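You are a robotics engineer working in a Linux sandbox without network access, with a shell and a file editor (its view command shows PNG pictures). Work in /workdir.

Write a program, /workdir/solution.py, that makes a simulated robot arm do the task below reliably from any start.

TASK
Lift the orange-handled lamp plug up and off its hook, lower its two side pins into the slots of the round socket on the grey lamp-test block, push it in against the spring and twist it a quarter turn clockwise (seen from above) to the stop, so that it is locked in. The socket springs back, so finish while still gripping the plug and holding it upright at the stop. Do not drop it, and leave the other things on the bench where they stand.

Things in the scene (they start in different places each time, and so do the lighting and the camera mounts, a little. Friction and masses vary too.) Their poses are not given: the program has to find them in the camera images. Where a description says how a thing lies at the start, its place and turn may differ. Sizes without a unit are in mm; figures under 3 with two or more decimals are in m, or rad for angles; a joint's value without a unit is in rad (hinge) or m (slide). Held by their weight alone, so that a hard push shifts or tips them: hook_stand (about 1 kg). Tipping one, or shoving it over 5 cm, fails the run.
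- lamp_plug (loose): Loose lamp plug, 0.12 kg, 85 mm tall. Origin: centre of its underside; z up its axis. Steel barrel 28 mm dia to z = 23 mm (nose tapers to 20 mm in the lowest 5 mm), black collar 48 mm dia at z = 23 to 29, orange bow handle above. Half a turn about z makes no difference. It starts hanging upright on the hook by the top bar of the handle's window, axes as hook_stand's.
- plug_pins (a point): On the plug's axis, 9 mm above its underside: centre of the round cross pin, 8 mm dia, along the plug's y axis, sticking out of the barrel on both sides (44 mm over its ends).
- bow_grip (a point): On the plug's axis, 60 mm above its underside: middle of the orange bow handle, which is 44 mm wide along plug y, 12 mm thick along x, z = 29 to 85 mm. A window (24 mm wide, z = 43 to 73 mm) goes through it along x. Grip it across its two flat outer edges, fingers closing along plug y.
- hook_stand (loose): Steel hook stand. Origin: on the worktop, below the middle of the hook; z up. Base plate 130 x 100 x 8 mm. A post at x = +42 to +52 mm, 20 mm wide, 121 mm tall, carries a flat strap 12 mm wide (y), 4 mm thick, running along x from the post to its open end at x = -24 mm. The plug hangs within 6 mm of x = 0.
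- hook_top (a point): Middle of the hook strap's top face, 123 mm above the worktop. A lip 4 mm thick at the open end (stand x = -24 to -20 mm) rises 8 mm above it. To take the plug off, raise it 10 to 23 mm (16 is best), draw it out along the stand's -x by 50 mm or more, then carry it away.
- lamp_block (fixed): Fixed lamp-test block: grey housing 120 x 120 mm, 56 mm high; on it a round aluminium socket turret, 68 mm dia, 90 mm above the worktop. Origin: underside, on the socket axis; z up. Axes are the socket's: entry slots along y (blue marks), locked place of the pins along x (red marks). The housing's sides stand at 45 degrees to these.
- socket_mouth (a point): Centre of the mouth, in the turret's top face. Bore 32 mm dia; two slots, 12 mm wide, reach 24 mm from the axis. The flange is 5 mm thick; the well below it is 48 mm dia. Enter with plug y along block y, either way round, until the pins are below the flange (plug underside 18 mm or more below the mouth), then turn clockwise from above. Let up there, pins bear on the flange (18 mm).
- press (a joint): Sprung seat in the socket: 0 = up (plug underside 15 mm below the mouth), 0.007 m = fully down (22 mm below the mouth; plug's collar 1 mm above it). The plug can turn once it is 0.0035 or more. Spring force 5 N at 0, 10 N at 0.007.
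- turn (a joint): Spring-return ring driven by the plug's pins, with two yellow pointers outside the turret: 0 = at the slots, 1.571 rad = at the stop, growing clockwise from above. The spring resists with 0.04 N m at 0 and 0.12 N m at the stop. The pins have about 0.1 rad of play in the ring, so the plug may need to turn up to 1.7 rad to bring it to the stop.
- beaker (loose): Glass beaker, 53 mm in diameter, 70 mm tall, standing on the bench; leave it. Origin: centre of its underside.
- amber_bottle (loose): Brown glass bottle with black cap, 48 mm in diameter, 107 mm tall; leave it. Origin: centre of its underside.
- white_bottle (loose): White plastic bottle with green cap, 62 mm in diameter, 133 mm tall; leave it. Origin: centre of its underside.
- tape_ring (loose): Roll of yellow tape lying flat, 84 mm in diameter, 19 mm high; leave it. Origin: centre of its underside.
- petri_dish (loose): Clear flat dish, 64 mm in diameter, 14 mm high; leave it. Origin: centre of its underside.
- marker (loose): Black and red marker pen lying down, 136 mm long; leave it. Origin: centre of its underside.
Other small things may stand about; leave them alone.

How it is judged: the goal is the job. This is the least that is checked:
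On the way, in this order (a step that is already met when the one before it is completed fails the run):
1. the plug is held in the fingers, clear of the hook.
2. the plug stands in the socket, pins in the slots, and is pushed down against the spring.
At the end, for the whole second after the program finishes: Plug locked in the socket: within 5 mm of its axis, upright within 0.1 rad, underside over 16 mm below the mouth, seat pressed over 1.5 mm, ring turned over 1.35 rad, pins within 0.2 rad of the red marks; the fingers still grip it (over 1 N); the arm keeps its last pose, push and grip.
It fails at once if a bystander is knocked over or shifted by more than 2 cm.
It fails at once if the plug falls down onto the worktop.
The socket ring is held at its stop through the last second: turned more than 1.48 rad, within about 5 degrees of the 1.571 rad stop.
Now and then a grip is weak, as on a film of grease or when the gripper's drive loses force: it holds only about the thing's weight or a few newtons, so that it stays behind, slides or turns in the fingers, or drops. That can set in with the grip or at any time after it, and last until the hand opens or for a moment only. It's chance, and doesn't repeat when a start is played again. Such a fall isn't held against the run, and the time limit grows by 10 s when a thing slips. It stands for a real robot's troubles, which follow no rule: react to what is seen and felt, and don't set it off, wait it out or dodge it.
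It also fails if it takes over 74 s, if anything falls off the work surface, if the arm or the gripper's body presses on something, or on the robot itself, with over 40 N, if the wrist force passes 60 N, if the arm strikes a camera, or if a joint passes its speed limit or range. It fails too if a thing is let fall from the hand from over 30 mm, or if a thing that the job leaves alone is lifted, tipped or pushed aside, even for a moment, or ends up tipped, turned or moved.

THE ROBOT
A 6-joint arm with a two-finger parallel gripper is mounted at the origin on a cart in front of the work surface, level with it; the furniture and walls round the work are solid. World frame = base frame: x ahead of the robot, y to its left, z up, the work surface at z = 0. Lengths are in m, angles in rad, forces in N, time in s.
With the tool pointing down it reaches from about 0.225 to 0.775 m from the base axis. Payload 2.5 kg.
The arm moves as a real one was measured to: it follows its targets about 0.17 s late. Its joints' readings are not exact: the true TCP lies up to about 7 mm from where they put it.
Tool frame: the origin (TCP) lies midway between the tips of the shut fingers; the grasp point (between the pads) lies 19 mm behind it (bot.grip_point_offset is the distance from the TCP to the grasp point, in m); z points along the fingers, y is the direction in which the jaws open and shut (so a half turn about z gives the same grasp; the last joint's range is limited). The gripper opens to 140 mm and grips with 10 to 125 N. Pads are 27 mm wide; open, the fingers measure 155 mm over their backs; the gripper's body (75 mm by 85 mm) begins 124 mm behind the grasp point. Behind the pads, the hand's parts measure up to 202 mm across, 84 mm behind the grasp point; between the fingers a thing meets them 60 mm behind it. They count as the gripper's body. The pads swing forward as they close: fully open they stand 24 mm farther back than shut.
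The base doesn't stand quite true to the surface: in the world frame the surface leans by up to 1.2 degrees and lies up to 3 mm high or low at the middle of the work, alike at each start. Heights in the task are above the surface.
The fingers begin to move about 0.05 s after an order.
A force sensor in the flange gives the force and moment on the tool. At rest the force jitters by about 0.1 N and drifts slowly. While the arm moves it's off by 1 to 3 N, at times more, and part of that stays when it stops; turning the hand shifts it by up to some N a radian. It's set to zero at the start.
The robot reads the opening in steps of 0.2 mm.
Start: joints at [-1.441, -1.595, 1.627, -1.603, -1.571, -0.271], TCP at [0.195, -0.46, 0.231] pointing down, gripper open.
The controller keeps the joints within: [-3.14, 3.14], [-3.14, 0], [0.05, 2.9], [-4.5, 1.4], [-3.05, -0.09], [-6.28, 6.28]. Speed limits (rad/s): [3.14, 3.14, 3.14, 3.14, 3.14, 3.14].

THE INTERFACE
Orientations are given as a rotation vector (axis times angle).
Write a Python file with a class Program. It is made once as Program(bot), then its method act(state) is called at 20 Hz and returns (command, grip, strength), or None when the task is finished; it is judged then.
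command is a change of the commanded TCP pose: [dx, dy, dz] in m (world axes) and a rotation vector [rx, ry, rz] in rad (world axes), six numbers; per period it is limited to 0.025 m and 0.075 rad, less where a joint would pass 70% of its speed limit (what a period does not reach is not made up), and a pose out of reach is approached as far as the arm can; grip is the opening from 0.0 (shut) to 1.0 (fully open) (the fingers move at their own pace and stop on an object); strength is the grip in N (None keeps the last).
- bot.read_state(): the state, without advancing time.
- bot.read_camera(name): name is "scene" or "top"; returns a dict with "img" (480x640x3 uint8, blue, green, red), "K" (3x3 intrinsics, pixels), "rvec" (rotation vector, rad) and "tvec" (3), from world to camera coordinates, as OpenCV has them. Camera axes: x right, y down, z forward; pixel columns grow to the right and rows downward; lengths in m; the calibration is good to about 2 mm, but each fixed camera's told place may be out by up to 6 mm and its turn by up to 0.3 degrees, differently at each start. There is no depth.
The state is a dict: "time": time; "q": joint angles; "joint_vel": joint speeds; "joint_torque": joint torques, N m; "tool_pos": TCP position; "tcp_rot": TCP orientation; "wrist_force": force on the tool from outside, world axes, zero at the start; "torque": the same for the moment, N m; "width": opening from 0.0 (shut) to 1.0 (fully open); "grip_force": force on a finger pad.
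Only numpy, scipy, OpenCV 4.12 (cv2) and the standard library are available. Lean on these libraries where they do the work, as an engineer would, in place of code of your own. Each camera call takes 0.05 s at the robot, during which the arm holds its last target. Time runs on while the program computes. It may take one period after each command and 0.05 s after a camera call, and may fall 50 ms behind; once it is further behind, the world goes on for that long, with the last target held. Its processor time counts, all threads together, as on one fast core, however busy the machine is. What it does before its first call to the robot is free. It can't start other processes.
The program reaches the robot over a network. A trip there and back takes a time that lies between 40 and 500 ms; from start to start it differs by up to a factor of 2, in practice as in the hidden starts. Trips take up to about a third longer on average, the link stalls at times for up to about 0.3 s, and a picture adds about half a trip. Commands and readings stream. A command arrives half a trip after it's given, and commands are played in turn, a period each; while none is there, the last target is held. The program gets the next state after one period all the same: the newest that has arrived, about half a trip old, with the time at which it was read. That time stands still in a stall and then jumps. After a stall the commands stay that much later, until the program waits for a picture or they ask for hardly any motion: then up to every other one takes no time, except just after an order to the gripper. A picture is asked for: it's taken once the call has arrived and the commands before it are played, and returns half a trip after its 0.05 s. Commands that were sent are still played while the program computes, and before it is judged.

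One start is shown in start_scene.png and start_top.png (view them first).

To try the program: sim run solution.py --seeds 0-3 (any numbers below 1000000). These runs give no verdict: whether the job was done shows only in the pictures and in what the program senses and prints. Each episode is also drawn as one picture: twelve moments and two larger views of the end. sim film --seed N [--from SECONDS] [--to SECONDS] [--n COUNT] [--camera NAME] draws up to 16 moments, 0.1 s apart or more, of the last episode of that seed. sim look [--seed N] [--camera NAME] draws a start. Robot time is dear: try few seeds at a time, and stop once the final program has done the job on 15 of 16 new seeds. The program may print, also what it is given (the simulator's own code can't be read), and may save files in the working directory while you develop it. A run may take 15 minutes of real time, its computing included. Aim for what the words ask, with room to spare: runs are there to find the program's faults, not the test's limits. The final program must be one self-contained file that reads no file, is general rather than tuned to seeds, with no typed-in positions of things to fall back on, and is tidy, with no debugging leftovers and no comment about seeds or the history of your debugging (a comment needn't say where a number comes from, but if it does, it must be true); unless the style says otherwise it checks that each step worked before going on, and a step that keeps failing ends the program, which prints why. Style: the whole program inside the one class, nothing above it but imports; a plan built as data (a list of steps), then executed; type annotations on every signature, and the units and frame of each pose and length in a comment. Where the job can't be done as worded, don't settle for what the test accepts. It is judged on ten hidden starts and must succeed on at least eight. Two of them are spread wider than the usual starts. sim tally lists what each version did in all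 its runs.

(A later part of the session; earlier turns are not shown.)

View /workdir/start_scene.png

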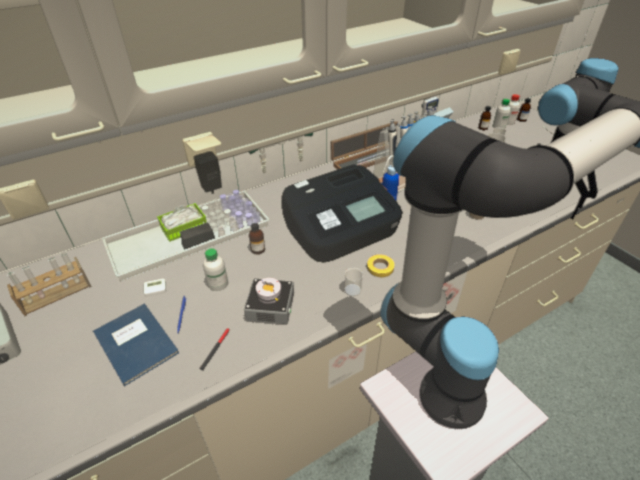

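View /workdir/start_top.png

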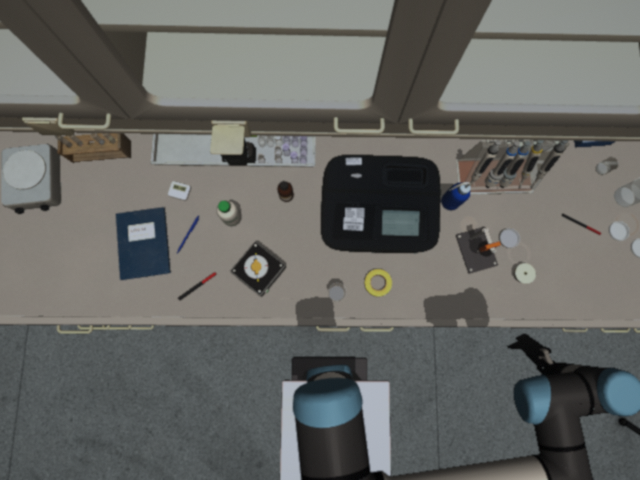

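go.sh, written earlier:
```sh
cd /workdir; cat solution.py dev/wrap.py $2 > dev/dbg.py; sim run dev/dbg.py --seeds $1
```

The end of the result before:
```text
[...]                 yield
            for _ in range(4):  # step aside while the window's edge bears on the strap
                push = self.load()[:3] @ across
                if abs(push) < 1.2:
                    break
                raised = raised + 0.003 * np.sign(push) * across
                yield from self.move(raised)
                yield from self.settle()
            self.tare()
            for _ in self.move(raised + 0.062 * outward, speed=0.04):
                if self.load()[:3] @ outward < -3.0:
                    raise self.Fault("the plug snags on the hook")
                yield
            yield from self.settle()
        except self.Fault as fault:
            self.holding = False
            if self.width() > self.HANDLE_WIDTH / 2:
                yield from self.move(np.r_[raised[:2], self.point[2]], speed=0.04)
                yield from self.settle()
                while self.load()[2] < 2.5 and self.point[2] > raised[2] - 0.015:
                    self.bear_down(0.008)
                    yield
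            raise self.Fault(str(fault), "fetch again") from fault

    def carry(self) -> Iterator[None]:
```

```bash
cd /workdir; python3 - <<'E'
import pickle,glob,cv2,numpy as np,sys
sys.path.insert(0,'dev'); from rect import *
T=[]
for k,xy in ((17,(.437,-.243)),(18,(.392,-.335))):
    log,pics=pickle.load(open(glob.glob(f'logs/{k}_*')[0],'rb')); last=None; print('--',k)
    for l in log:
        c=(l['width']*140,l['grip_force'])
        if l['time']>5.9 and l['time']<30 and (last is None or abs(c[1]-last[1])>4): print(l['step'],round(l['time'],2),'%.1f %.1f'%c,l['load'][:3].round(1)); last=c
    for n,c,st in pics[3:6]:
        u,v=proj(c,[*xy,.06])[0]; T.append(cv2.resize(cv2.getRectSubPix(c['img'],(70,70),(round(u)+.5,round(v)+.5)),(490,490),interpolation=cv2.INTER_CUBIC))
cv2.imwrite('m.png',np.vstack([np.hstack(T[:3]),np.hstack(T[3:])]))
E
python3 dev/tr.py 17 unhook 3 | head -28 | cut -c1-150
```

View /workdir/m.png

```text
-- 17
grip 5.95 55.9 0.0 [-0.1  0.2  0.3]
grip 6.45 43.6 13.9 [-0.3 -0.1  2.8]
grip 6.5 42.9 32.5 [-0.7  0.4  5.1]
grip 6.55 42.4 51.0 [-1.4  0.9  7.7]
unhook 6.6 41.9 68.5 [-1.7  1.1  8.3]
stand clear 10.4 41.7 49.9 [-2.2  1.5 10.4]
stand clear 10.45 52.7 0.0 [-1.3  0.8  6.6]
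grip 18.62 43.6 13.9 [-0.5 -1.4  2.7]
grip 18.67 42.9 32.5 [-1.1 -0.5  4.8]
grip 18.72 42.4 51.0 [-1.7  0.5  7.4]
unhook 18.77 41.9 68.5 [-1.9  0.7  8. ]
unhook 18.92 43.3 23.3 [-0.6 -0.   3.5]
unhook 19.02 43.4 19.1 [-0.3 -0.3 -0.1]
stand clear 19.82 44.3 0.7 [-0.3 -0.1 -0.7]
grip 28.06 43.6 13.9 [ 0.2 -2.5  2.8]
grip 28.11 42.9 32.5 [-0.4 -1.3  4.7]
grip 28.16 42.4 51.0 [-1.1  0.1  7.3]
unhook 28.21 41.9 68.5 [-1.6  0.4  8. ]
-- 18
grip 5.95 47.5 0.1 [ 0.1 -0.1  0.2]
grip 6.15 43.3 21.1 [-0.1  0.1  1.1]
grip 6.2 42.7 39.2 [-0.4  0.2  2. ]
grip 6.25 42.1 57.1 [-0.5  0.6  3.3]
unhook 6.3 41.7 68.6 [-0.5  0.7  4.3]
unhook 6.65 44.8 0.0 [-0.1  0.3 -0.3]
unhook 7.05 41.0 69.0 [ 0.3  0.6 -0.4]
stand clear 7.7 51.1 0.0 [-1.9  2.4 12.3]
grip 15.53 43.3 21.1 [-0.7 -1.8  1.9]
grip 15.58 42.7 39.1 [-1.  -1.3  3. ]
grip 15.63 42.1 57.0 [-1.2 -0.7  4.4]
unhook 15.68 41.7 69.2 [-0.7 -0.4  4.4]
unhook 15.78 43.1 29.8 [ 0.  -1.1  3.6]
unhook 15.83 43.3 24.7 [-0.1 -1.6  3.2]
stand clear 16.63 53.2 0.0 [ 0.2 -1.  -0.9]
grip 24.46 43.3 21.1 [-1.1 -2.1  2.9]
grip 24.51 42.7 39.1 [-1.4 -1.8  4.1]
grip 24.56 42.1 57.0 [-1.8 -1.2  5.6]
unhook 24.61 41.7 68.3 [-2.  -0.9  6.9]
unhook 6.65 [-0.14  0.18  0.37] d -94.59 a -0.196 c -0.196 [-1.69  1.06  7.62  0.34  0.52  0.01] 41.9 70
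unhook 6.80 [-0.14  0.17  3.39] d -94.62 a -0.196 c -0.196 [-0.86  0.74  5.35  0.17  0.3   0.01] 41.7 70
unhook 6.95 [ 0.07 -0.05  7.76] d -95.33 a -0.196 c -0.196 [-0.22  0.07 -0.23 -0.03 -0.01  0.  ] 45.0 70
unhook 7.10 [ 0.03 -0.01  9.17] d -98.49 a -0.196 c -0.196 [-0.09  0.27 -0.17  0.02 -0.    0.01] 45.0 70
unhook 7.25 [-0.01  0.01  6.72] d -103.22 a -0.196 c -0.196 [ 0.12  0.02 -0.49  0.01  0.    0.01] 45.0 70
unhook 7.40 [-0.02  0.03  2.83] d -107.37 a -0.196 c -0.196 [-0.25  0.13  0.25  0.01  0.   -0.  ] 45.0 70
unhook 7.55 [-0.03  0.04  0.64] d -109.56 a -0.196 c -0.196 [-0.18  0.03  0.2   0.01 -0.    0.  ] 44.1 70
unhook 7.70 [-0.06  0.07  0.03] d -110.17 a -0.196 c -0.196 [-0.06 -0.3  -0.19 -0.07 -0.09 -0.01] 40.7 70
unhook 7.85 [-1.68 -0.33  0.02] d -110.18 a -0.196 c -0.196 [ 0.05  0.1  -0.21  0.02  0.02  0.01] 40.7 70
unhook 8.00 [-5.6  -1.1   0.03] d -110.17 a -0.196 c -0.196 [ 0.11  0.23 -0.47  0.06 -0.01  0.  ] 40.7 70
unhook 8.15 [-9.57 -1.94  0.05] d -110.15 a -0.196 c -0.196 [ 0.25  0.57 -0.36  0.08  0.    0.01] 40.7 70
unhook 8.30 [-11.19  -2.3    0.11] d -110.09 a -0.196 c -0.196 [ 0.15  0.5  -0.49  0.06  0.05  0.01] 40.7 69
unhook 8.45 [-11.53  -2.36   0.11] d -110.09 a -0.196 c -0.196 [ 0.18  0.24 -0.82  0.06  0.08  0.01] 40.7 69
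unhook 8.60 [-9.12 -1.91  0.04] d -110.16 a -0.196 c -0.196 [ 3.67  0.91 -1.51  0.29 -1.    0.01] 40.7 69
unhook 8.75 [-0.21 -0.12  0.02] d -110.18 a -0.196 c -0.196 [ 2.19  0.73 -1.35  0.21 -0.65  0.01] 40.7 69
unhook 8.90 [7.01 1.29 0.02] d -110.18 a -0.196 c -0.196 [ 1.27  0.41 -1.34  0.18 -0.44  0.01] 40.7 69
unhook 9.05 [10.15  1.96  0.08] d -110.12 a -0.196 c -0.196 [-0.29  0.29 -1.06  0.06  0.12  0.01] 40.7 69
unhook 9.20 [10.84  2.1   0.09] d -110.11 a -0.196 c -0.196 [-0.31  0.22 -1.01  0.07  0.08  0.  ] 40.7 69
unhook 9.35 [10.17  1.96  0.11] d -110.09 a -0.196 c -0.196 [-0.22  0.05 -1.07  0.08  0.07  0.01] 40.7 69
unhook 9.50 [7.11 1.34 0.1 ] d -110.10 a -0.196 c -0.196 [-0.28  0.02 -1.    0.07  0.07  0.  ] 40.7 69
unhook 9.65 [3.02 0.57 0.06] d -110.14 a -0.196 c -0.196 [-0.5   0.57 -0.67  0.07  0.09 -0.  ] 40.7 69
unhook 9.80 [0.75 0.14 0.04] d -110.16 a -0.196 c -0.196 [-0.58  0.01  0.19  0.05  0.15  0.  ] 40.7 69
unhook 9.95 [0.17 0.02 0.03] d -110.17 a -0.196 c -0.196 [-0.78  0.38  0.46  0.04  0.17 -0.  ] 40.7 69
unhook 10.10 [ 0.07  0.02 -1.18] d -110.18 a -0.196 c -0.196 [-0.84  0.4   0.35  0.04  0.17 -0.01] 40.7 69
unhook 18.77 [-0.12  0.16 -0.08] d -94.53 a -0.190 c -0.190 [-1.94  0.74  7.97  0.33  0.52  0.01] 41.9 69
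unhook 18.92 [-0.04  0.05  2.4 ] d -94.34 a -0.190 c -0.190 [-0.57 -0.    3.49  0.02  0.08 -0.  ] 43.3 23
unhook 19.07 [ 0.09 -0.08  2.04] d -94.70 a -0.190 c -0.190 [-0.43 -0.17 -0.97 -0.02 -0.02 -0.01] 43.4 19
unhook 19.22 [ 0.05 -0.04  0.58] d -96.16 a -0.190 c -0.190 [-0.31 -0.08 -1.24  0.01 -0.   -0.01] 43.4 19
```

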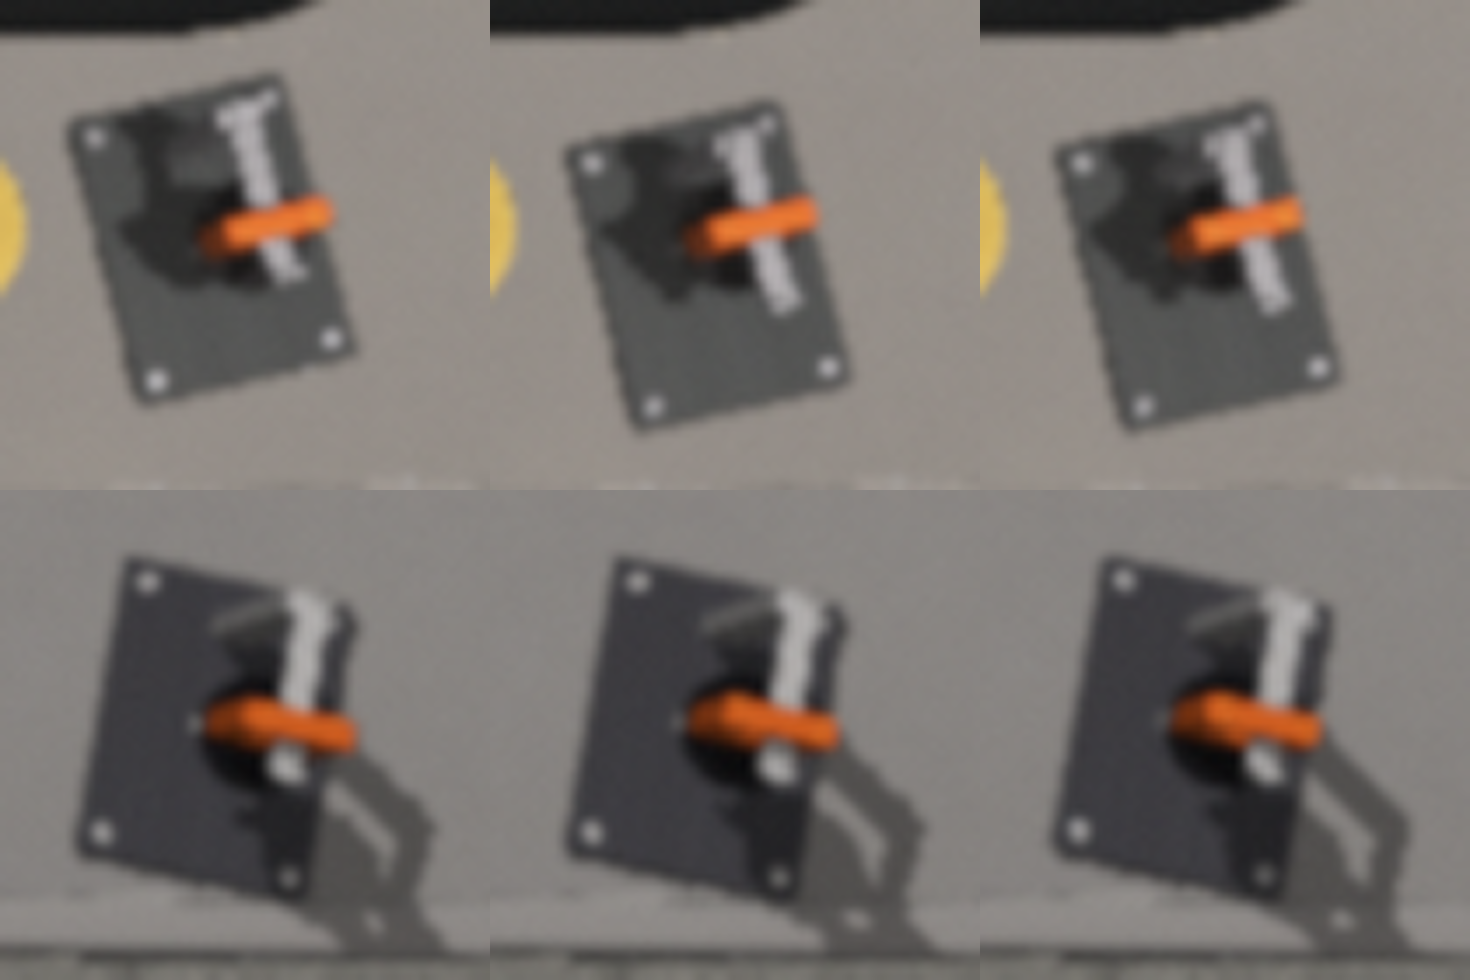

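```bash
cd /workdir; python3 - <<'E'
import sys; sys.path.insert(0,'dev'); from ed import Ed
r=Ed()
r("< 0.65 * self.GRIP_FORCE","< 0.8 * self.GRIP_FORCE")
r("TRIES = 3 ","TRIES = 4 ")
r.between('        fetch = [step(','        enter = [','''        look = [step("find plug", self.find_plug)]
        fetch = [step("reach", self.reach), step("grip", self.grip), step("lift", self.lift),
                 step("draw out", self.draw_out), step("carry", self.carry)]
''')
r.between('        self.plan = [','            "aim again"','''        job = [*fetch, *enter, *lock]
        self.plan = [step("find socket", self.find_socket), step("find hand", self.find_hand),
                     *look, *job]
        # What takes the place of the rest of the plan after a fault.
        hang_back = step("hang back", self.hang_back)
        self.remedies = {
            "start again": self.plan,
            "look again": [hang_back, step("stand clear", self.stand_clear), *look, *job],
            "reach again": [hang_back, *job],
''')
r.between("    def find_plug(self)","    def reach(",'''    def find_plug(self) -> Iterator[None]:
        """Locate the plug on its hook, and the way the hook opens."""
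        yield
        top = self.bot.read_camera("top")
        height = self.HANG_Z + self.PLUG_HEIGHT
        score, pose = self.search(top, self.stand_at, height, 2 * np.pi)
        _, place = self.match(top, partial(self.stand_at, pose), pose[:2], height, 6, self.REDNESS)
        # The stand looks much the same when turned about the middle of its plate: fit both ways.
        reverse = pose + [*self.turned([0.010, 0.0, 0.0], pose[2])[:2], np.pi]
        model = partial(self.stand_at, plug_xy=place)
        stand, _ = max((self.fit(top, model, trial, (0.001, 0.001, 0.02)) for trial in (pose, reverse)),
                       key=lambda result: result[1])
        place, quality = self.fit(top, partial(self.stand_at, stand), place, (0.001, 0.001),
                                  mix=self.REDNESS)
        if min(score, quality) < 0.6:
            raise self.Fault("no plug is to be seen on the hook", "look again")
        self.plug = np.r_[place + self.hand_eye, stand[2]]

''')
r('"the fingers came down on something", "fetch again"','"the fingers came down on something", "look again"')
r.between("    def grip(self)","    def carry(",'''    def grip(self) -> Iterator[None]:
        """Take hold of the plug on its hook."""
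        yield from self.close(remedy="look again")

    def lift(self) -> Iterator[None]:
        """Raise the plug until the strap is in the middle of the handle's window."""
        for _ in chain(self.move(self.point + 0.016 * self.UP, speed=0.04), self.settle()):
            if self.grip_is_weak():
                raise self.Fault("the grip has lost its force", "reach again")
            yield
        across = self.turned([0.0, 1.0, 0.0], self.plug[2])
        for _ in range(4):  # step aside while the window's edge bears on the strap
            push = self.load()[:3] @ across
            if abs(push) < 1.2:
                break
            yield from self.move(self.point + 0.003 * np.sign(push) * across)
            yield from self.settle()

    def draw_out(self) -> Iterator[None]:
        """Draw the plug out over the lip. The stand slides easily: a snag shows best as a moment."""
        outward, across = self.turned([[-1.0, 0.0, 0.0], [0.0, 1.0, 0.0]], self.plug[2])
        self.tare()
        for _ in chain(self.move(self.point + 0.062 * outward, speed=0.04), self.settle()):
            if self.load()[3:] @ across < -0.35:
                yield from self.move(self.state["tool_pos"] - 0.004 * outward, speed=0.04)
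                raise self.Fault("the plug snags on the hook", "look again")
            yield

''')
r.between("    def stand_clear(self)","    def back_out(",'''    def hang_back(self) -> Iterator[None]:
        """Lower the plug onto the strap, if it is still in the fingers, and let go."""
        held, self.holding = self.holding, False
        if held:
            yield from self.settle()
            while self.load()[2] < 2.5 and self.point[2] > self.HANG_Z + self.grasp_height + 0.001:
                self.bear_down(0.008)
                yield
        self.opening = self.HANDLE_WIDTH + 0.040
        yield from self.wait(0.5)

    def stand_clear(self) -> Iterator[None]:
        """Take the arm out of the top camera's view."""
        yield from self.move(np.r_[self.point[:2], self.home[2]])
        yield from self.move(self.home)
        yield from self.settle()

''')
r('''                raise self.Fault("the plug has left the fingers")
''','''                self.holding = False
                at_hook = np.linalg.norm(self.point[:2] - self.plug[:2]) < 0.1
                raise self.Fault("the plug has left the fingers", "look again" if at_hook else None)
''')
r("from itertools","from functools import partial\nfrom itertools")
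r('''        _, place = self.match(top, partial(self.stand_at, pose), pose[:2], height, 6, self.REDNESS)
''','''        _, place = self.match(top, partial(self.plug_at, pose[2]), pose[:2], height, 6, self.REDNESS)
''')
r.between("    def stand_at(","    # ------------------------------------------------------------------ seeing",'''    def plug_at(self, yaw: float, xy: np.ndarray) -> list[Part]:
        """The plug hanging with this yaw (rad) at x, y (m), world."""
        return self.placed(self.plug_parts, [*xy, self.HANG_Z], yaw)

    def stand_at(self, pose: np.ndarray, plug_xy: Optional[np.ndarray] = None) -> list[Part]:
        """The stand at x, y (m), yaw (rad), with the plug hanging at `plug_xy` (m), world."""
        origin = [*pose[:2], 0.0]
        *body, bar = self.plug_at(pose[2], pose[:2] if plug_xy is None else plug_xy)
        return [*self.placed(self.stand_parts, origin, pose[2]), *body,
                *self.placed(self.strap_parts, origin, pose[2]), bar]

''')
r.save()
w=Ed('dev/wrap.py'); w("'unhook':","'lift':"); w.save()
E
cat > dev/flip.py <<'E'
exec(open('dev/marg.py').read().split("for f in")[0])
V=[]
for f in sorted(glob.glob('logs/*'),key=lambda f:int(f[5:].split('_')[0])):
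    log,pics=pickle.load(open(f,'rb')); k=int(f[5:].split('_')[0])
    tops=[v for n,v,st in pics if n=='top']
    V+=[(f,v) for v in (tops[-1:] if k<13 else tops[3:])]
    if k<13:
        yaw=-[l for l in log if l['step']=='unhook'][0]['cang']; ac=np.array([-np.sin(yaw),np.cos(yaw),0]); L=[l for l in log if l['step']=='unhook']; z=max(l['sent'][2] for l in L)
        L=[l for l in L if np.linalg.norm(l['sent'][:2]-L[0]['sent'][:2])>.002]; m=[l['load'][3:]@ac for l in L]; print(f,'draw moment',round(min(m),2),round(max(m),2))
V+=[(sd,dict(d['top'][0],img=cv2.imread(f'looks/top_{sd}.png'))) for sd in range(13,24)]
p.hand_eye=np.zeros(2)
def fit(*a,**k):
    r=fit0(*a,**k); Q.append(round(float(r[1]),3)); return r
p.fit=fit
for n,v in V:
    b.v={'top':v}; Q.clear(); run(p.find_plug()); print(n,p.plug[:2],round(p.nearest(p.plug[2],0,2*np.pi),3),Q)
E
python3 dev/flip.py
```

```text
logs/0_571.pkl draw moment -0.16 0.06
logs/1_347.pkl draw moment -0.02 0.03
logs/2_410.pkl draw moment -0.03 0.02
logs/3_36.pkl draw moment -0.03 0.04
logs/4_571.pkl draw moment -0.04 0.01
logs/5_821.pkl draw moment -0.03 0.03
logs/6_344.pkl draw moment -0.03 0.03
logs/7_874.pkl draw moment -0.03 0.02
logs/8_831.pkl draw moment -0.04 0.0
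logs/9_246.pkl draw moment -0.02 0.04
logs/10_771.pkl draw moment -0.03 0.04
logs/11_340.pkl draw moment -0.02 0.03
logs/12_347.pkl draw moment -0.02 0.03
logs/0_571.pkl [ 0.4133 -0.4051] -0.563 [0.91, 0.827, 0.993]
logs/1_347.pkl [ 0.499  -0.3867] -0.424 [0.914, 0.8, 0.989]
logs/2_410.pkl [ 0.5156 -0.3861] -0.026 [0.946, 0.859, 0.993]
logs/3_36.pkl [ 0.5181 -0.4674] 0.032 [0.96, 0.912, 0.984]
logs/4_571.pkl [ 0.4134 -0.4052] -0.561 [0.911, 0.829, 0.993]
logs/5_821.pkl [ 0.4147 -0.354 ] 0.252 [0.966, 0.782, 0.983]
logs/6_344.pkl [ 0.4581 -0.4657] -0.23 [0.957, 0.851, 0.986]
logs/7_874.pkl [ 0.4563 -0.2851] 0.018 [0.933, 0.824, 0.986]
logs/8_831.pkl [ 0.4152 -0.3394] -0.182 [0.929, 0.786, 0.982]
logs/9_246.pkl [ 0.4633 -0.3922] 0.059 [0.94, 0.856, 0.988]
logs/10_771.pkl [ 0.4366 -0.243 ] 0.197 [0.885, 0.753, 0.995]
logs/11_340.pkl [ 0.3904 -0.336 ] -0.206 [0.922, 0.68, 0.99]
logs/12_347.pkl [ 0.4437 -0.2801] -0.375 [0.91, 0.7, 0.986]
logs/13_410.pkl [ 0.5159 -0.3825] -0.027 [0.947, 0.862, 0.99]
logs/17_771.pkl [ 0.4364 -0.2409] 0.189 [0.763, 0.882, 0.994]
logs/17_771.pkl [ 0.4361 -0.2386] 0.187 [0.765, 0.885, 0.994]
logs/18_340.pkl [ 0.3915 -0.3331] -0.208 [0.921, 0.697, 0.991]
logs/18_340.pkl [ 0.3922 -0.3301] -0.214 [0.928, 0.702, 0.992]
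13 [ 0.438  -0.2822] -0.16 [0.903, 0.757, 0.991]
14 [ 0.4747 -0.3947] -0.726 [0.912, 0.801, 0.994]
15 [ 0.4193 -0.3238] -0.227 [0.92, 0.745, 0.971]
16 [ 0.4927 -0.3234] -0.236 [0.937, 0.82, 0.987]
17 [ 0.46   -0.4724] -0.587 [0.94, 0.85, 0.99]
18 [ 0.4441 -0.3364] -0.647 [0.949, 0.864, 0.987]
19 [ 0.5217 -0.3402] -0.239 [0.915, 0.825, 0.989]
20 [ 0.5451 -0.3928] -0.198 [0.822, 0.766, 0.963]
21 [ 0.5031 -0.3969] -0.462 [0.881, 0.794, 0.985]
22 [ 0.4305 -0.4079] 0.016 [0.943, 0.846, 0.975]
23 [ 0.5326 -0.3619] -0.399 [0.909, 0.796, 0.973]
```

```bash
cd /workdir; python3 - <<'E'
import sys; sys.path.insert(0,'dev'); from ed import Ed
r=Ed()
r('''                raise self.Fault("the fingers came down''','''                yield from self.move(self.state["tool_pos"] + 0.010 * self.UP)
                raise self.Fault("the fingers came down''')
r.save()
E
sed -i "s/'unhook'/'lift'/g; s/if s.cur=='lift': s.n+=1/if s.cur=='lift' or s.n: s.n+=1/" dev/inject.py; bash dev/go.sh 10-11 dev/inject.py; cat solution.py; awk 'length>104' solution.py | wc -l
```

```text
seed 10: ran (48.1 s, 1.57 s of it while the program computed)
  peaks (forces smoothed over 0.04 s; joint_speed as a share of its limit): {'wrist_N': 22.97, 'joint_speed': 0.44}
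  printed:
    logs/19_771.pkl
    EMULATING snag
    0.0 find socket (([431.8, 274.5]), (1.302), ([0.7, 0.1]))
    0.8 find hand [ 0.5 -4.5]
    1.1 find plug (([ 436.9, -247.4]), (0.195))
    6.6 grip ('shift', ([0., 0., 0.]), 41.9, ([-1.5,  1.4,  8.2]))
    7.8 lift (([ 0.2, -0.1, -0.2]), 'side', (0.0))
    9.3 s: 'draw out' failed: the plug snags on the hook
    13.1 find plug (([ 424.1, -247.7]), (0.183))
    18.5 grip ('shift', ([0., 0., 0.]), 41.9, ([-1.7,  0.8,  7.6]))
    19.7 lift (([ 0.1, -0.5, -2.1]), 'side', (0.0))
    29.6 touch flange ((140.2), ([ 5.3, -2.2]))
    33.5 gauge plug (([ 2.5, -1.2]), 'off', ([ 4., -0.,  0.]), 'pitch', (-0.018), 'dyaw', (2.6), ([-0.8, -1.4,  0. ]))
    41.4 press ('shift', ([ -0.1,  -0. , -24.1]), (140.2), 'maxlat', ([4. , 0.7]), ([-0.6, -0.1,  8. ]))
    43.9 turn ('shift', ([-0., -0.,  0.]), (1.553), 'maxlat', ([1.9, 1.1]))
    45.7 meet stop 1.73
    46.7 hold ((1.728), ([0. , 0.3, 0.1]), (0.14), (20.6), 41.7)
    46.7 s: the plug is locked in and held at the stop
seed 11: ran (42.48 s, 1.12 s of it while the program computed)
  peaks (forces smoothed over 0.04 s; joint_speed as a share of its limit): {'wrist_N': 19.63, 'joint_speed': 0.44}
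  printed:
    logs/20_340.pkl
    EMULATING dip
    0.0 find socket (([593.2, 190.6]), (-1.566), ([1.1, 1.4]))
    0.9 find hand [ 6.8 -0.2]
    1.1 find plug (([ 397.2, -336.1]), (-0.206))
    6.6 grip ('shift', ([0., 0., 0.]), 41.7, ([-0.9,  0.7,  4.1]))
    6.9 s: 'lift' failed: the grip has lost its force
    12.9 grip ('shift', ([0., 0., 0.]), 41.7, ([-0.6,  0.4,  3.9]))
    14.1 lift (([-0.1,  0. , -2. ]), 'side', (0.0))
    24.1 touch flange ((143.0), ([13.5,  0.7]))
    27.9 gauge plug (([10.9,  1.6]), 'off', ([ 5.9, -0.1,  0. ]), 'pitch', (-0.021), 'dyaw', (3.0), ([ 1.3, -0.8,  0. ]))
    35.8 press ('shift', ([ -0.1,   0. , -24.2]), (142.9), 'maxlat', ([3.4, 0.5]), ([-0.1,  0.3,  8.1]))
    38.3 turn ('shift', ([0. , 0.1, 0. ]), (1.55), 'maxlat', ([1. , 2.1]))
    40.0 meet stop 1.724
    41.1 hold ((1.722), ([ 0.3, -0.7,  0.3]), (0.13), (20.3), 41.7)
    41.1 s: the plug is locked in and held at the stop
seed 10 drawn, picture: /workdir/pics/film_24_10.png
seed 11 drawn, picture: /workdir/pics/film_24_11.png
2 run
from collections import Counter, deque
from functools import partial
from itertools import chain
from typing import Any, Callable, Iterator, NamedTuple, Optional, Sequence

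import cv2
import numpy as np
from scipy.optimize import least_squares
from scipy.spatial.transform import Rotation


class Program:
    """Takes the lamp plug off its hook and locks it in the bayonet socket.

    The top camera finds the stand and the block. Cameras and arm disagree by more than the
    socket's clearance, so the held plug is then measured against the socket: its height by
    touching the flange, its place by the scene camera, which sees both.

    Lengths are in m, angles in rad, forces in N, times in s and poses in the world frame, unless
    a comment says otherwise. The tool always points down. Its `yaw` is the heading of the x axis
    of the plug it holds, anticlockwise from world x; the jaws close across that heading.
    """

    class Step(NamedTuple):
        """One entry of the plan; `action` yields once per control period."""
        name: str
        action: Callable[[], Iterator[None]]

    class Part(NamedTuple):
        """A convex prism of a model: names of its side and top colours, and its corners."""
        side: str
        top: str
        corners: np.ndarray  # m, lower outline then upper, in the model's or the world's frame

    class Fault(Exception):
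        """A failed check; `remedy` names the entry of `remedies` to go on with, if any helps."""

        def __init__(self, reason: str, remedy: Optional[str] = None) -> None:
            super().__init__(reason)
            self.remedy = remedy

    PERIOD = 0.05           # s
    TRIES = 4               # failures of one step that end the program
    UP = np.array([0.0, 0.0, 1.0])

    # Sizes of the things, m.
    HANG_Z = 0.050          # underside of the hanging plug above the worktop
    PLUG_HEIGHT = 0.085
    HANDLE_Z = 0.057        # middle of the handle above the plug's underside
    HANDLE_WIDTH = 0.044
    MOUTH_Z = 0.090         # socket mouth above the worktop
    FLANGE_RADIUS = 0.025   # from the socket's axis to the middle of its flange
    SEAT_DEPTH = 0.015      # plug's underside below the mouth, seat up
    FULL_DEPTH = 0.022      # the same, seat fully down

    # The arm and the hand.
    STROKE = 0.140          # m, full opening
    GRIP_FORCE = 70.0       # N
    GRASP_Z = 0.063         # m, grasp point above the plug's underside
    TRAVEL_Z = 0.220        # m, TCP height at which the plug clears the bottles
    STIFFNESS = 12e3        # N/m, of the arm pressing down
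    GIVE = 1.5e-5           # m/N, of the gripped plug pressed on steel
    LEAD = 0.0022           # m, most a pressing target runs ahead of the arm; bounds the force

    # Rough colours (blue, green, red) of the models' faces; the first is the background.
    COLOURS = {
        "bench": (140, 140, 140), "housing": (95, 100, 95), "rim": (120, 125, 120),
        "lid": (28, 28, 28), "screw": (170, 170, 170), "turret foot": (90, 90, 90),
        "turret": (150, 150, 150), "flange": (210, 210, 210), "seat": (55, 150, 195),
        "plate": (65, 65, 65), "post": (55, 55, 55), "strap": (165, 165, 165),
        "black": (22, 22, 22), "handle": (20, 60, 135), "sill": (30, 85, 180),
        "bar": (35, 105, 220), "pointer": (15, 150, 195),
    }
    BLUR = 0.85             # px, of the cameras
    REDNESS = np.array([[0.0], [-1.0], [1.0]])  # red less green: shows orange, hides grey and black
    WARMTH = np.array([[-1.0], [0.0], [1.0]])   # red less blue: shows yellow as well

    def __init__(self, bot: Any) -> None:
        cv2.setNumThreads(1)
        self.bot = bot
        self.build_models()

        step = self.Step
        look = [step("find plug", self.find_plug)]
        fetch = [step("reach", self.reach), step("grip", self.grip), step("lift", self.lift),
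                 step("draw out", self.draw_out), step("carry", self.carry)]
        enter = [step("touch flange", self.touch_flange), step("gauge plug", self.gauge_plug),
                 step("line up", self.line_up)]
        finish = [step("meet stop", self.meet_stop), step("hold", self.hold)]
        lock = [step("press", self.press), step("turn", self.turn), *finish]
        job = [*fetch, *enter, *lock]
        self.plan = [step("find socket", self.find_socket), step("find hand", self.find_hand),
                     *look, *job]
        # What takes the place of the rest of the plan after a fault.
        hang_back = step("hang back", self.hang_back)
        self.remedies = {
            "start again": self.plan,
            "look again": [hang_back, step("stand clear", self.stand_clear), *look, *job],
            "reach again": [hang_back, *job],
            "aim again": [step("back out", self.back_out), *enter, *lock],
            "grip again": [step("regrip", self.regrip), *lock],
            "turn on": finish,
        }
        self.runner = self.execute()

        self.state = bot.read_state()
        self.readings = deque(maxlen=3)         # latest forces (N) and moments (N m), world axes
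        # The commanded pose is that of a point carried by the hand: at the TCP's height and
        # `offset` from it. With the plug's offset known, the hand turns about the plug's axis.
        self.point = np.array(self.state["tool_pos"])   # m, world
        self.offset = np.zeros(3)                       # m, plug axes
        self.yaw = self.heading()                       # rad
        self.sent = np.r_[self.point, 0.0, 0.0, self.yaw]   # TCP pose commanded so far: m, rad
        self.home = self.point.copy()           # m, world; from here the arm hides nothing
        self.opening = self.STROKE              # m
        self.holding = False
        self.grasp_height = self.GRASP_Z - bot.grip_point_offset    # m, TCP above plug underside

        # What the steps find out.
        self.backdrop = {}                      # scene view of the bench without the arm
        self.block = np.zeros(3)                # x, y (m), yaw (rad), world, by the top camera
        self.block_in_scene = np.zeros(2)       # x, y (m), world, by the scene camera
        self.hand_eye = np.zeros(2)             # x, y (m), world: arm's reading less top camera's
        self.plug = np.zeros(3)                 # x, y (m), yaw (rad) on the hook, world
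        self.socket = np.zeros(2)               # x, y (m) of its axis, world, as the arm has it
        self.touch_z = 0.0                      # m, TCP height with the plug's underside at the mouth
        self.slot_yaw = 0.0                     # rad, yaw at which the pins pass the slots
        self.pitch = 0.0                        # rad, lean of the plug in the fingers about its y
        self.zero = np.zeros(6)                 # sensor reading without load: N, N m, world axes
        self.bias = np.zeros(3)                 # N, plug axes: the part that turns with the hand

    # ------------------------------------------------------------------ running the plan

    def act(self, state: dict) -> Optional[tuple[np.ndarray, float, float]]:
        """Advance the plan by one period and command the change in the TCP's pose."""
        self.state = state
        self.readings.append(np.r_[state["wrist_force"], state["torque"]])
        try:
            next(self.runner)
        except StopIteration:
            return None
        pose = np.r_[self.point - self.turned(self.offset, self.yaw), 0.0, 0.0, self.yaw]
        command, self.sent = pose - self.sent, pose
        return command, self.opening / self.STROKE, self.GRIP_FORCE

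    def execute(self) -> Iterator[None]:
        """Run the steps in turn; after a fault go on with its remedy, or give up."""
        queue, failures = deque(self.plan), Counter()
        while queue:
            step = queue.popleft()
            try:
                yield from step.action()
            except self.Fault as fault:
                failures[step.name] += 1
                print(f"{self.state['time']:.1f} s: '{step.name}' failed: {fault}")
                if fault.remedy is None or failures[step.name] >= self.TRIES:
                    print("giving up")
                    return
                queue = deque(self.remedies[fault.remedy])
        print(f"{self.state['time']:.1f} s: the plug is locked in and held at the stop")

    # ------------------------------------------------------------------ the steps

    def find_socket(self) -> Iterator[None]:
        """Locate the block with each camera."""
        yield
        self.backdrop = self.bot.read_camera("scene")
        top = self.bot.read_camera("top")
        steps = (0.001, 0.001, 0.02)  # m, m, rad
        score, pose = self.search(top, self.block_at, self.MOUTH_Z, np.pi)
        pose, _ = self.fit(top, self.block_at, pose, steps, skip=1)
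        # The housing looks the same after a quarter turn; the yellow slots and pointers do not.
        self.block = max(pose, pose + [0.0, 0.0, np.pi / 2], key=lambda trial: self.match(
            top, self.block_at, trial, self.MOUTH_Z, 1, self.WARMTH)[0])
        scene_score, pose = self.match(self.backdrop, self.block_at, self.block, self.MOUTH_Z, 12)
        if min(score, scene_score) < 0.6:
            raise self.Fault("the lamp-test block is not to be seen", "start again")
        self.block_in_scene = self.fit(self.backdrop, self.block_at, pose, steps, skip=1)[0][:2]

    def find_hand(self) -> Iterator[None]:
        """See where the top camera has the open hand, to cancel their disagreement at the hook."""
        yield
        top = self.bot.read_camera("top")

        def model(xy: np.ndarray) -> list["Program.Part"]:
            return self.placed(self.finger_parts, [*xy, self.point[2]], self.yaw)

        _, place = self.match(top, model, self.point[:2], self.point[2], 9)
        place, quality = self.fit(top, model, place, (0.001, 0.001), skip=1)
        if quality < 0.5:
            raise self.Fault("the finger is not to be seen", "start again")
        self.hand_eye = self.point[:2] - place

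    def find_plug(self) -> Iterator[None]:
        """Locate the plug on its hook, and the way the hook opens."""
        yield
        top = self.bot.read_camera("top")
        height = self.HANG_Z + self.PLUG_HEIGHT
        score, pose = self.search(top, self.stand_at, height, 2 * np.pi)
        _, place = self.match(top, partial(self.plug_at, pose[2]), pose[:2], height, 6, self.REDNESS)
        # The stand looks much the same when turned about the middle of its plate: fit both ways.
        reverse = pose + [*self.turned([0.010, 0.0, 0.0], pose[2])[:2], np.pi]
        model = partial(self.stand_at, plug_xy=place)
        stand, _ = max((self.fit(top, model, trial, (0.001, 0.001, 0.02)) for trial in (pose, reverse)),
                       key=lambda result: result[1])
        place, quality = self.fit(top, partial(self.stand_at, stand), place, (0.001, 0.001),
                                  mix=self.REDNESS)
        if min(score, quality) < 0.6:
            raise self.Fault("no plug is to be seen on the hook", "look again")
        self.plug = np.r_[place + self.hand_eye, stand[2]]

    def reach(self) -> Iterator[None]:
        """Bring the open fingers down on both sides of the handle."""
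        self.opening = self.HANDLE_WIDTH + 0.040
        yaw = self.nearest(self.plug[2], self.yaw)
        yield from self.move(np.r_[self.plug[:2], self.HANG_Z + self.PLUG_HEIGHT + 0.035], yaw)
        yield from self.settle()
        self.tare()
        for _ in self.move(np.r_[self.plug[:2], self.HANG_Z + self.grasp_height], speed=0.08):
            if self.load()[2] > 8.0:
                yield from self.move(self.state["tool_pos"] + 0.010 * self.UP)
                raise self.Fault("the fingers came down on something", "look again")
            yield
        yield from self.settle()

    def grip(self) -> Iterator[None]:
        """Take hold of the plug on its hook."""
        yield from self.close(remedy="look again")

    def lift(self) -> Iterator[None]:
        """Raise the plug until the strap is in the middle of the handle's window."""
        for _ in chain(self.move(self.point + 0.016 * self.UP, speed=0.04), self.settle()):
            if self.grip_is_weak():
                raise self.Fault("the grip has lost its force", "reach again")
            yield
        across = self.turned([0.0, 1.0, 0.0], self.plug[2])
        for _ in range(4):  # step aside while the window's edge bears on the strap
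            push = self.load()[:3] @ across
            if abs(push) < 1.2:
< truncated lines 283-481 >
...     if (np.linalg.norm(self.state["tool_pos"] - self.sent[:3]) < 0.0005
                    and abs(self.heading(self.yaw) - self.yaw) < 0.005):
                break
        yield from self.wait(0.15)

    def bear_down(self, speed: float) -> None:
        """Lower the target for one period at `speed` (m/s), to no more than LEAD below the arm."""
        lowest = self.state["tool_pos"][2] - self.LEAD
        self.point[2] = max(self.point[2] - speed * self.PERIOD, lowest)

    def twist(self, rate: float, limit: float) -> Iterator[None]:
        """Turn clockwise for one period at `rate` (rad/s), up to `limit` (rad) from the slots."""
        if self.grip_is_weak():
            raise self.Fault("the grip has lost its force", "grip again")
        self.yaw = min(self.yaw, max(self.yaw - rate * self.PERIOD, self.slot_yaw - limit))
        self.give_way()
        yield from self.wait(self.PERIOD)

    def give_way(self) -> None:
        """Shift the target along the sideways force, by 0.2 mm/s for each N beyond the noise."""
        force = self.load()[:3] * [1, 1, 0]
        size = np.linalg.norm(force)
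        if size > 1.5:
            self.point = self.point + force / size * min(size - 1.5, 12.0) * 0.0002 * self.PERIOD

    def set_offset(self, offset: np.ndarray) -> None:
        """Steer the point at `offset` (m, plug axes) from the TCP, without moving the hand."""
        self.point = self.point + self.turned(offset - self.offset, self.yaw)
        self.offset = offset

    def tare(self) -> None:
        """Take the present reading of the force sensor as no load."""
        self.zero = self.zero + self.load()

    def load(self) -> np.ndarray:
        """Force (N) and moment (N m) on the tool since the last tare, world axes."""
        bias = np.r_[self.turned(self.bias, self.heading()), 0.0, 0.0, 0.0]
        return np.mean(self.readings, axis=0) - bias - self.zero

    def heading(self, near: float = 0.0) -> float:
        """The hand's measured yaw (rad), within half a turn of `near`."""
        axis = Rotation.from_rotvec(self.state["tcp_rot"]).as_matrix()[:, 0]
        return self.nearest(np.arctan2(axis[1], axis[0]), near, 2 * np.pi)

    def angle(self) -> float:
        """How far the hand has turned clockwise from the slots (rad)."""
        return self.slot_yaw - self.heading(self.yaw)

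    def depth(self) -> float:
        """How far the plug's underside is below the mouth (m)."""
        return self.touch_z - self.state["tool_pos"][2]

    def width(self) -> float:
        """The measured opening (m)."""
        return self.state["width"] * self.STROKE

    def grip_is_weak(self) -> bool:
        """Whether the pads press far less than they were told to."""
        return self.state["grip_force"] < 0.8 * self.GRIP_FORCE

    def facing_yaw(self) -> float:
        """The nearest yaw (rad) at which the handle over the block faces the scene camera."""
        sight = self.camera_place(self.backdrop)[:2] - self.block[:2]
        return self.nearest(np.arctan2(sight[1], sight[0]), self.yaw)

    @staticmethod
    def nearest(angle: float, near: float, period: float = np.pi) -> float:
        """`angle` plus the multiple of `period` that brings it closest to `near` (all rad)."""
        return angle + period * round((near - angle) / period)

    @staticmethod
    def turned(vector: Sequence[float], yaw: float) -> np.ndarray:
        """`vector` turned about z by `yaw` (rad)."""
        return Rotation.from_rotvec([0.0, 0.0, yaw]).apply(vector)

    # ------------------------------------------------------------------ models of the things

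    def build_models(self) -> None:
        """List each thing's parts from the bottom up; sizes in mm, in the thing's own frame."""

        def box(x0: float, x1: float, y0: float, y1: float) -> np.ndarray:
            return np.array([[x0, y0], [x1, y0], [x1, y1], [x0, y1]])

        def ring(radius: float, corners: int = 24) -> np.ndarray:
            angles = np.linspace(0.0, 2 * np.pi, corners, endpoint=False)
            return radius * np.c_[np.cos(angles), np.sin(angles)]

        def prism(side: str, top: str, outline: np.ndarray, z0: float, z1: float,
                  lean: float = 0.0) -> "Program.Part":
            layers = [np.c_[outline + [0, y], np.full(len(outline), z)]
                      for y, z in ((0.0, z0), (lean, z1))]
            return self.Part(side, top, np.vstack(layers) / 1000)

        self.block_parts = [
            prism("housing", "rim", ring(84, 4), 0, 56), prism("lid", "lid", ring(79, 4), 56, 57),
            *[prism("screw", "screw", ring(3.5, 8) + at, 57, 58) for at in ring(68.5, 4)],
            prism("turret foot", "flange", ring(34), 57, 74),
            *[prism("pointer", "pointer", box(-3, 3, y, y + 8), 68, 72) for y in (-43, 35)],
            prism("turret", "flange", ring(34), 74, 90), prism("seat", "seat", ring(16), 90, 90),
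            prism("seat", "seat", box(-6, 6, -24, 24), 90, 90)]
        self.stand_parts = [
            prism("plate", "plate", box(-59, 69, -49, 49), 0, 8),
            *[prism("screw", "screw", ring(3.5, 8) + at, 8, 10) for at in box(-50, 60, -40, 40)],
            prism("post", "strap", box(42, 52, -10, 10), 8, 121)]
        self.strap_parts = [prism("post", "strap", box(-24, 52, -6, 6), 119, 123),
                            prism("post", "strap", box(-24, -20, -6, 6), 123, 131)]
        self.plug_parts = [
            prism("black", "black", ring(24), 23, 29),
            prism("handle", "sill", box(-6, 6, -22, 22), 29, 43),
            prism("handle", "handle", box(-6, 6, -22, -12), 43, 73),
            prism("handle", "handle", box(-6, 6, 12, 22), 43, 73),
            prism("handle", "bar", box(-6, 6, -22, 22), 73, 85)]
        self.pad_parts = [prism("black", "black", box(-13.5, 13.5, y, y + 8), 48, 110)
                          for y in (-30, 22)]
        # Link, knuckle and pad of one fully open finger, from the TCP in the plug's axes.
        self.finger_parts = [prism("black", "black", box(-13, 13, 73, 99), 98, 128, lean=-22),
                             prism("black", "black", box(-13, 13, 73, 99), 98, 99),
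                             prism("black", "black", box(-13, 13, 71, 77), 24, 89)]

    def placed(self, parts: list[Part], origin: Sequence[float], yaw: float,
               pitch: float = 0.0) -> list[Part]:
        """`parts` in the world, their frame at `origin` (m) with this yaw and pitch (rad)."""
        matrix = Rotation.from_euler("ZY", [yaw, pitch]).as_matrix()
        return [part._replace(corners=part.corners @ matrix.T + origin) for part in parts]

    def block_at(self, pose: np.ndarray) -> list[Part]:
        """The block at x, y (m), yaw (rad), world."""
        return self.placed(self.block_parts, [*pose[:2], 0.0], pose[2])

    def plug_at(self, yaw: float, xy: np.ndarray) -> list[Part]:
        """The plug hanging with this yaw (rad) at x, y (m), world."""
        return self.placed(self.plug_parts, [*xy, self.HANG_Z], yaw)

    def stand_at(self, pose: np.ndarray, plug_xy: Optional[np.ndarray] = None) -> list[Part]:
        """The stand at x, y (m), yaw (rad), with the plug hanging at `plug_xy` (m), world."""
        origin = [*pose[:2], 0.0]
        *body, bar = self.plug_at(pose[2], pose[:2] if plug_xy is None else plug_xy)
        return [*self.placed(self.stand_parts, origin, pose[2]), *body,
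                *self.placed(self.strap_parts, origin, pose[2]), bar]

    # ------------------------------------------------------------------ seeing

    def see_held_plug(self) -> np.ndarray:
        """x, y (m, world, by the scene camera) of the handle's middle, and the plug's pitch (rad)."""
        view = self.bot.read_camera("scene")
        height = self.MOUTH_Z - self.depth() + self.HANDLE_Z

        def model(pose: np.ndarray) -> list["Program.Part"]:
            axis = self.turned([np.sin(pose[2]), 0.0, np.cos(pose[2])], self.yaw)
            underside = np.r_[pose[:2], height] - self.HANDLE_Z * axis
            return self.placed(self.pad_parts + self.plug_parts, underside, self.yaw, pose[2])

        _, pose = self.match(view, model, np.r_[self.point[:2], 0.0], height, 14, self.REDNESS)
        pose, quality = self.fit(view, model, pose, (0.001, 0.001, 0.05), skip=len(self.pad_parts),
                                 mix=self.REDNESS, backdrop=self.backdrop["img"])
        if quality < 0.7:
            raise self.Fault("the plug is not to be seen in the hand", "aim again")
        return pose

    def search(self, view: dict, model: Callable, height: float,
               span: float) -> tuple[float, np.ndarray]:
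        """Try `model`, at yaws over `span` (rad), on each warm-coloured spot within the arm's reach.

        `height` (m) is that of the model's orange or yellow part. Returns the best correlation
        and its pose: x, y (m), yaw (rad), world.
        """
        warmth = cv2.GaussianBlur(view["img"] @ self.WARMTH, (0, 0), 1.5)
        peaks = (warmth == cv2.dilate(warmth, np.ones((21, 21)))) & (warmth > np.median(warmth) + 25)
        spots = [self.unproject(view, pixel, height) for pixel in np.argwhere(peaks)[:, ::-1]]
        best = (-1.0, np.zeros(3))
        for x, y, _ in spots:
            if x > 0.0 and 0.225 < np.hypot(x, y) < 0.8:
                for yaw in np.arange(-span / 2, span / 2, np.pi / 10):
                    trial = self.match(view, model, np.array([x, y, yaw]), height, 4)
                    best = max(best, trial, key=lambda result: result[0])
        return best

    def match(self, view: dict, model: Callable, pose: np.ndarray, height: float, reach: int,
              mix: np.ndarray = np.eye(3)) -> tuple[float, np.ndarray]:
        """Slide a drawing of `model` at `pose` by up to `reach` px; return correlation and pose.

        `height` (m) is that of the plane it slides in; `mix` turns colours into what is compared.
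        """
        parts = model(pose)
        corner, size = self.window(view, parts, 1)
        drawing = self.draw(view, parts, corner, size, np.array(list(self.COLOURS.values())), 2)
        patch = self.crop(view["img"], corner - reach, size + 2 * reach)
        scores = cv2.matchTemplate(np.float32(patch @ mix), np.float32(drawing @ mix),
                                   cv2.TM_CCOEFF_NORMED)
        _, score, _, at = cv2.minMaxLoc(scores)
        pixel = self.project(view, np.array([[*pose[:2], height]]))[0] + at - reach
        return score, np.r_[self.unproject(view, pixel, height)[:2], pose[2:]]

    def fit(self, view: dict, model: Callable, pose: np.ndarray, steps: Sequence[float],
            skip: int = 0, mix: np.ndarray = np.eye(3),
            backdrop: Optional[np.ndarray] = None) -> tuple[np.ndarray, float]:
        """Refine `pose` until the drawing of `model` fits the picture; colours are fitted too.

        `steps` are small changes of the pose, in its units. Only pixels on the parts after the
        first `skip` count. Returns the pose and the share of the variance that it explains.
        """
        parts = model(pose)
        corner, size = self.window(view, parts[skip:], 3)
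        used = {name for part in parts for name in (part.side, part.top)} | {"bench"}
        palette = 255 * np.eye(len(self.COLOURS))[:, [name in used for name in self.COLOURS]]
        near = self.draw(view, parts[skip:], corner, size, palette[:, :1], 2)[..., 0] < 252
        seen = self.crop(view["img"], corner, size)[near] @ mix
        behind = None if backdrop is None else self.crop(backdrop, corner, size)[near] @ mix

        def misfit(change: np.ndarray) -> np.ndarray:
            cover = self.draw(view, model(pose + change * steps), corner, size, palette, 6)[near] / 255
            if behind is not None:
                cover = np.c_[cover, cover[:, :1] * behind]
            gram = cover.T @ cover + 0.01 * np.eye(cover.shape[1])
            return (cover @ np.linalg.solve(gram, cover.T @ seen) - seen).ravel()

        def slopes(change: np.ndarray) -> np.ndarray:
            return np.transpose([misfit(change + e) - misfit(change - e) for e in np.eye(len(pose))]) / 2

        result = least_squares(misfit, np.zeros(len(pose)), slopes, loss="soft_l1", f_scale=6.0,
                               ftol=1e-4, max_nfev=14)
        return pose + result.x * steps, 1 - np.var(result.fun) / np.var(seen - seen.mean(axis=0))

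    def draw(self, view: dict, parts: list[Part], corner: np.ndarray, size: np.ndarray,
             palette: np.ndarray, fineness: int) -> np.ndarray:
        """Draw `parts` as the camera would see them in the window at `corner` of `size` (px).

        `palette` has a row for each entry of COLOURS; `fineness` is the oversampling.
        """
        names = list(self.COLOURS)
        labels = np.zeros(size[::-1] * fineness, np.uint8)
        for part in parts:
            pixels = (self.project(view, part.corners) - corner + 0.5) * fineness - 0.5
            fixed = np.rint(16 * pixels).astype(np.int32)
            cv2.fillConvexPoly(labels, cv2.convexHull(fixed), names.index(part.side), shift=4)
            cv2.fillConvexPoly(labels, fixed[len(fixed) // 2:], names.index(part.top), shift=4)
        tables = np.zeros((palette.shape[1], 256), np.uint8)
        tables[:, :len(names)] = palette.T
        layers = [cv2.resize(cv2.LUT(labels, table), tuple(size), interpolation=cv2.INTER_AREA)
                  for table in tables]
        return np.atleast_3d(cv2.GaussianBlur(np.float32(np.dstack(layers)), (0, 0), self.BLUR))

    def window(self, view: dict, parts: list[Part], margin: int) -> tuple[np.ndarray, np.ndarray]:
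        """Corner and size (px) of the picture's window round `parts`, with `margin` px to spare."""
        pixels = self.project(view, np.vstack([part.corners for part in parts]))
        box = np.array(cv2.boundingRect(np.float32(pixels)))
        return box[:2] - margin, box[2:] + 2 * margin

    @staticmethod
    def crop(image: np.ndarray, corner: np.ndarray, size: np.ndarray) -> np.ndarray:
        """The window at `corner` of `size` (px), padded where it leaves the picture."""
        return cv2.getRectSubPix(image, tuple(size), tuple(corner + (size - 1) / 2))

    @staticmethod
    def project(view: dict, points: np.ndarray) -> np.ndarray:
        """Pixels of `points` (m, world)."""
        rays = (points @ cv2.Rodrigues(view["rvec"])[0].T + view["tvec"]) @ view["K"].T
        return rays[:, :2] / rays[:, 2:]

    def unproject(self, view: dict, pixel: np.ndarray, height: float) -> np.ndarray:
        """The point (m, world) at `height` (m) that is seen at `pixel`."""
        eye = self.camera_place(view)
        ray = cv2.Rodrigues(view["rvec"])[0].T @ np.linalg.solve(view["K"], [*pixel, 1.0])
        return eye + ray * (height - eye[2]) / ray[2]

    @staticmethod
    def camera_place(view: dict) -> np.ndarray:
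        """Where the camera stands (m, world)."""
        return -cv2.Rodrigues(view["rvec"])[0].T @ view["tvec"]
1
```

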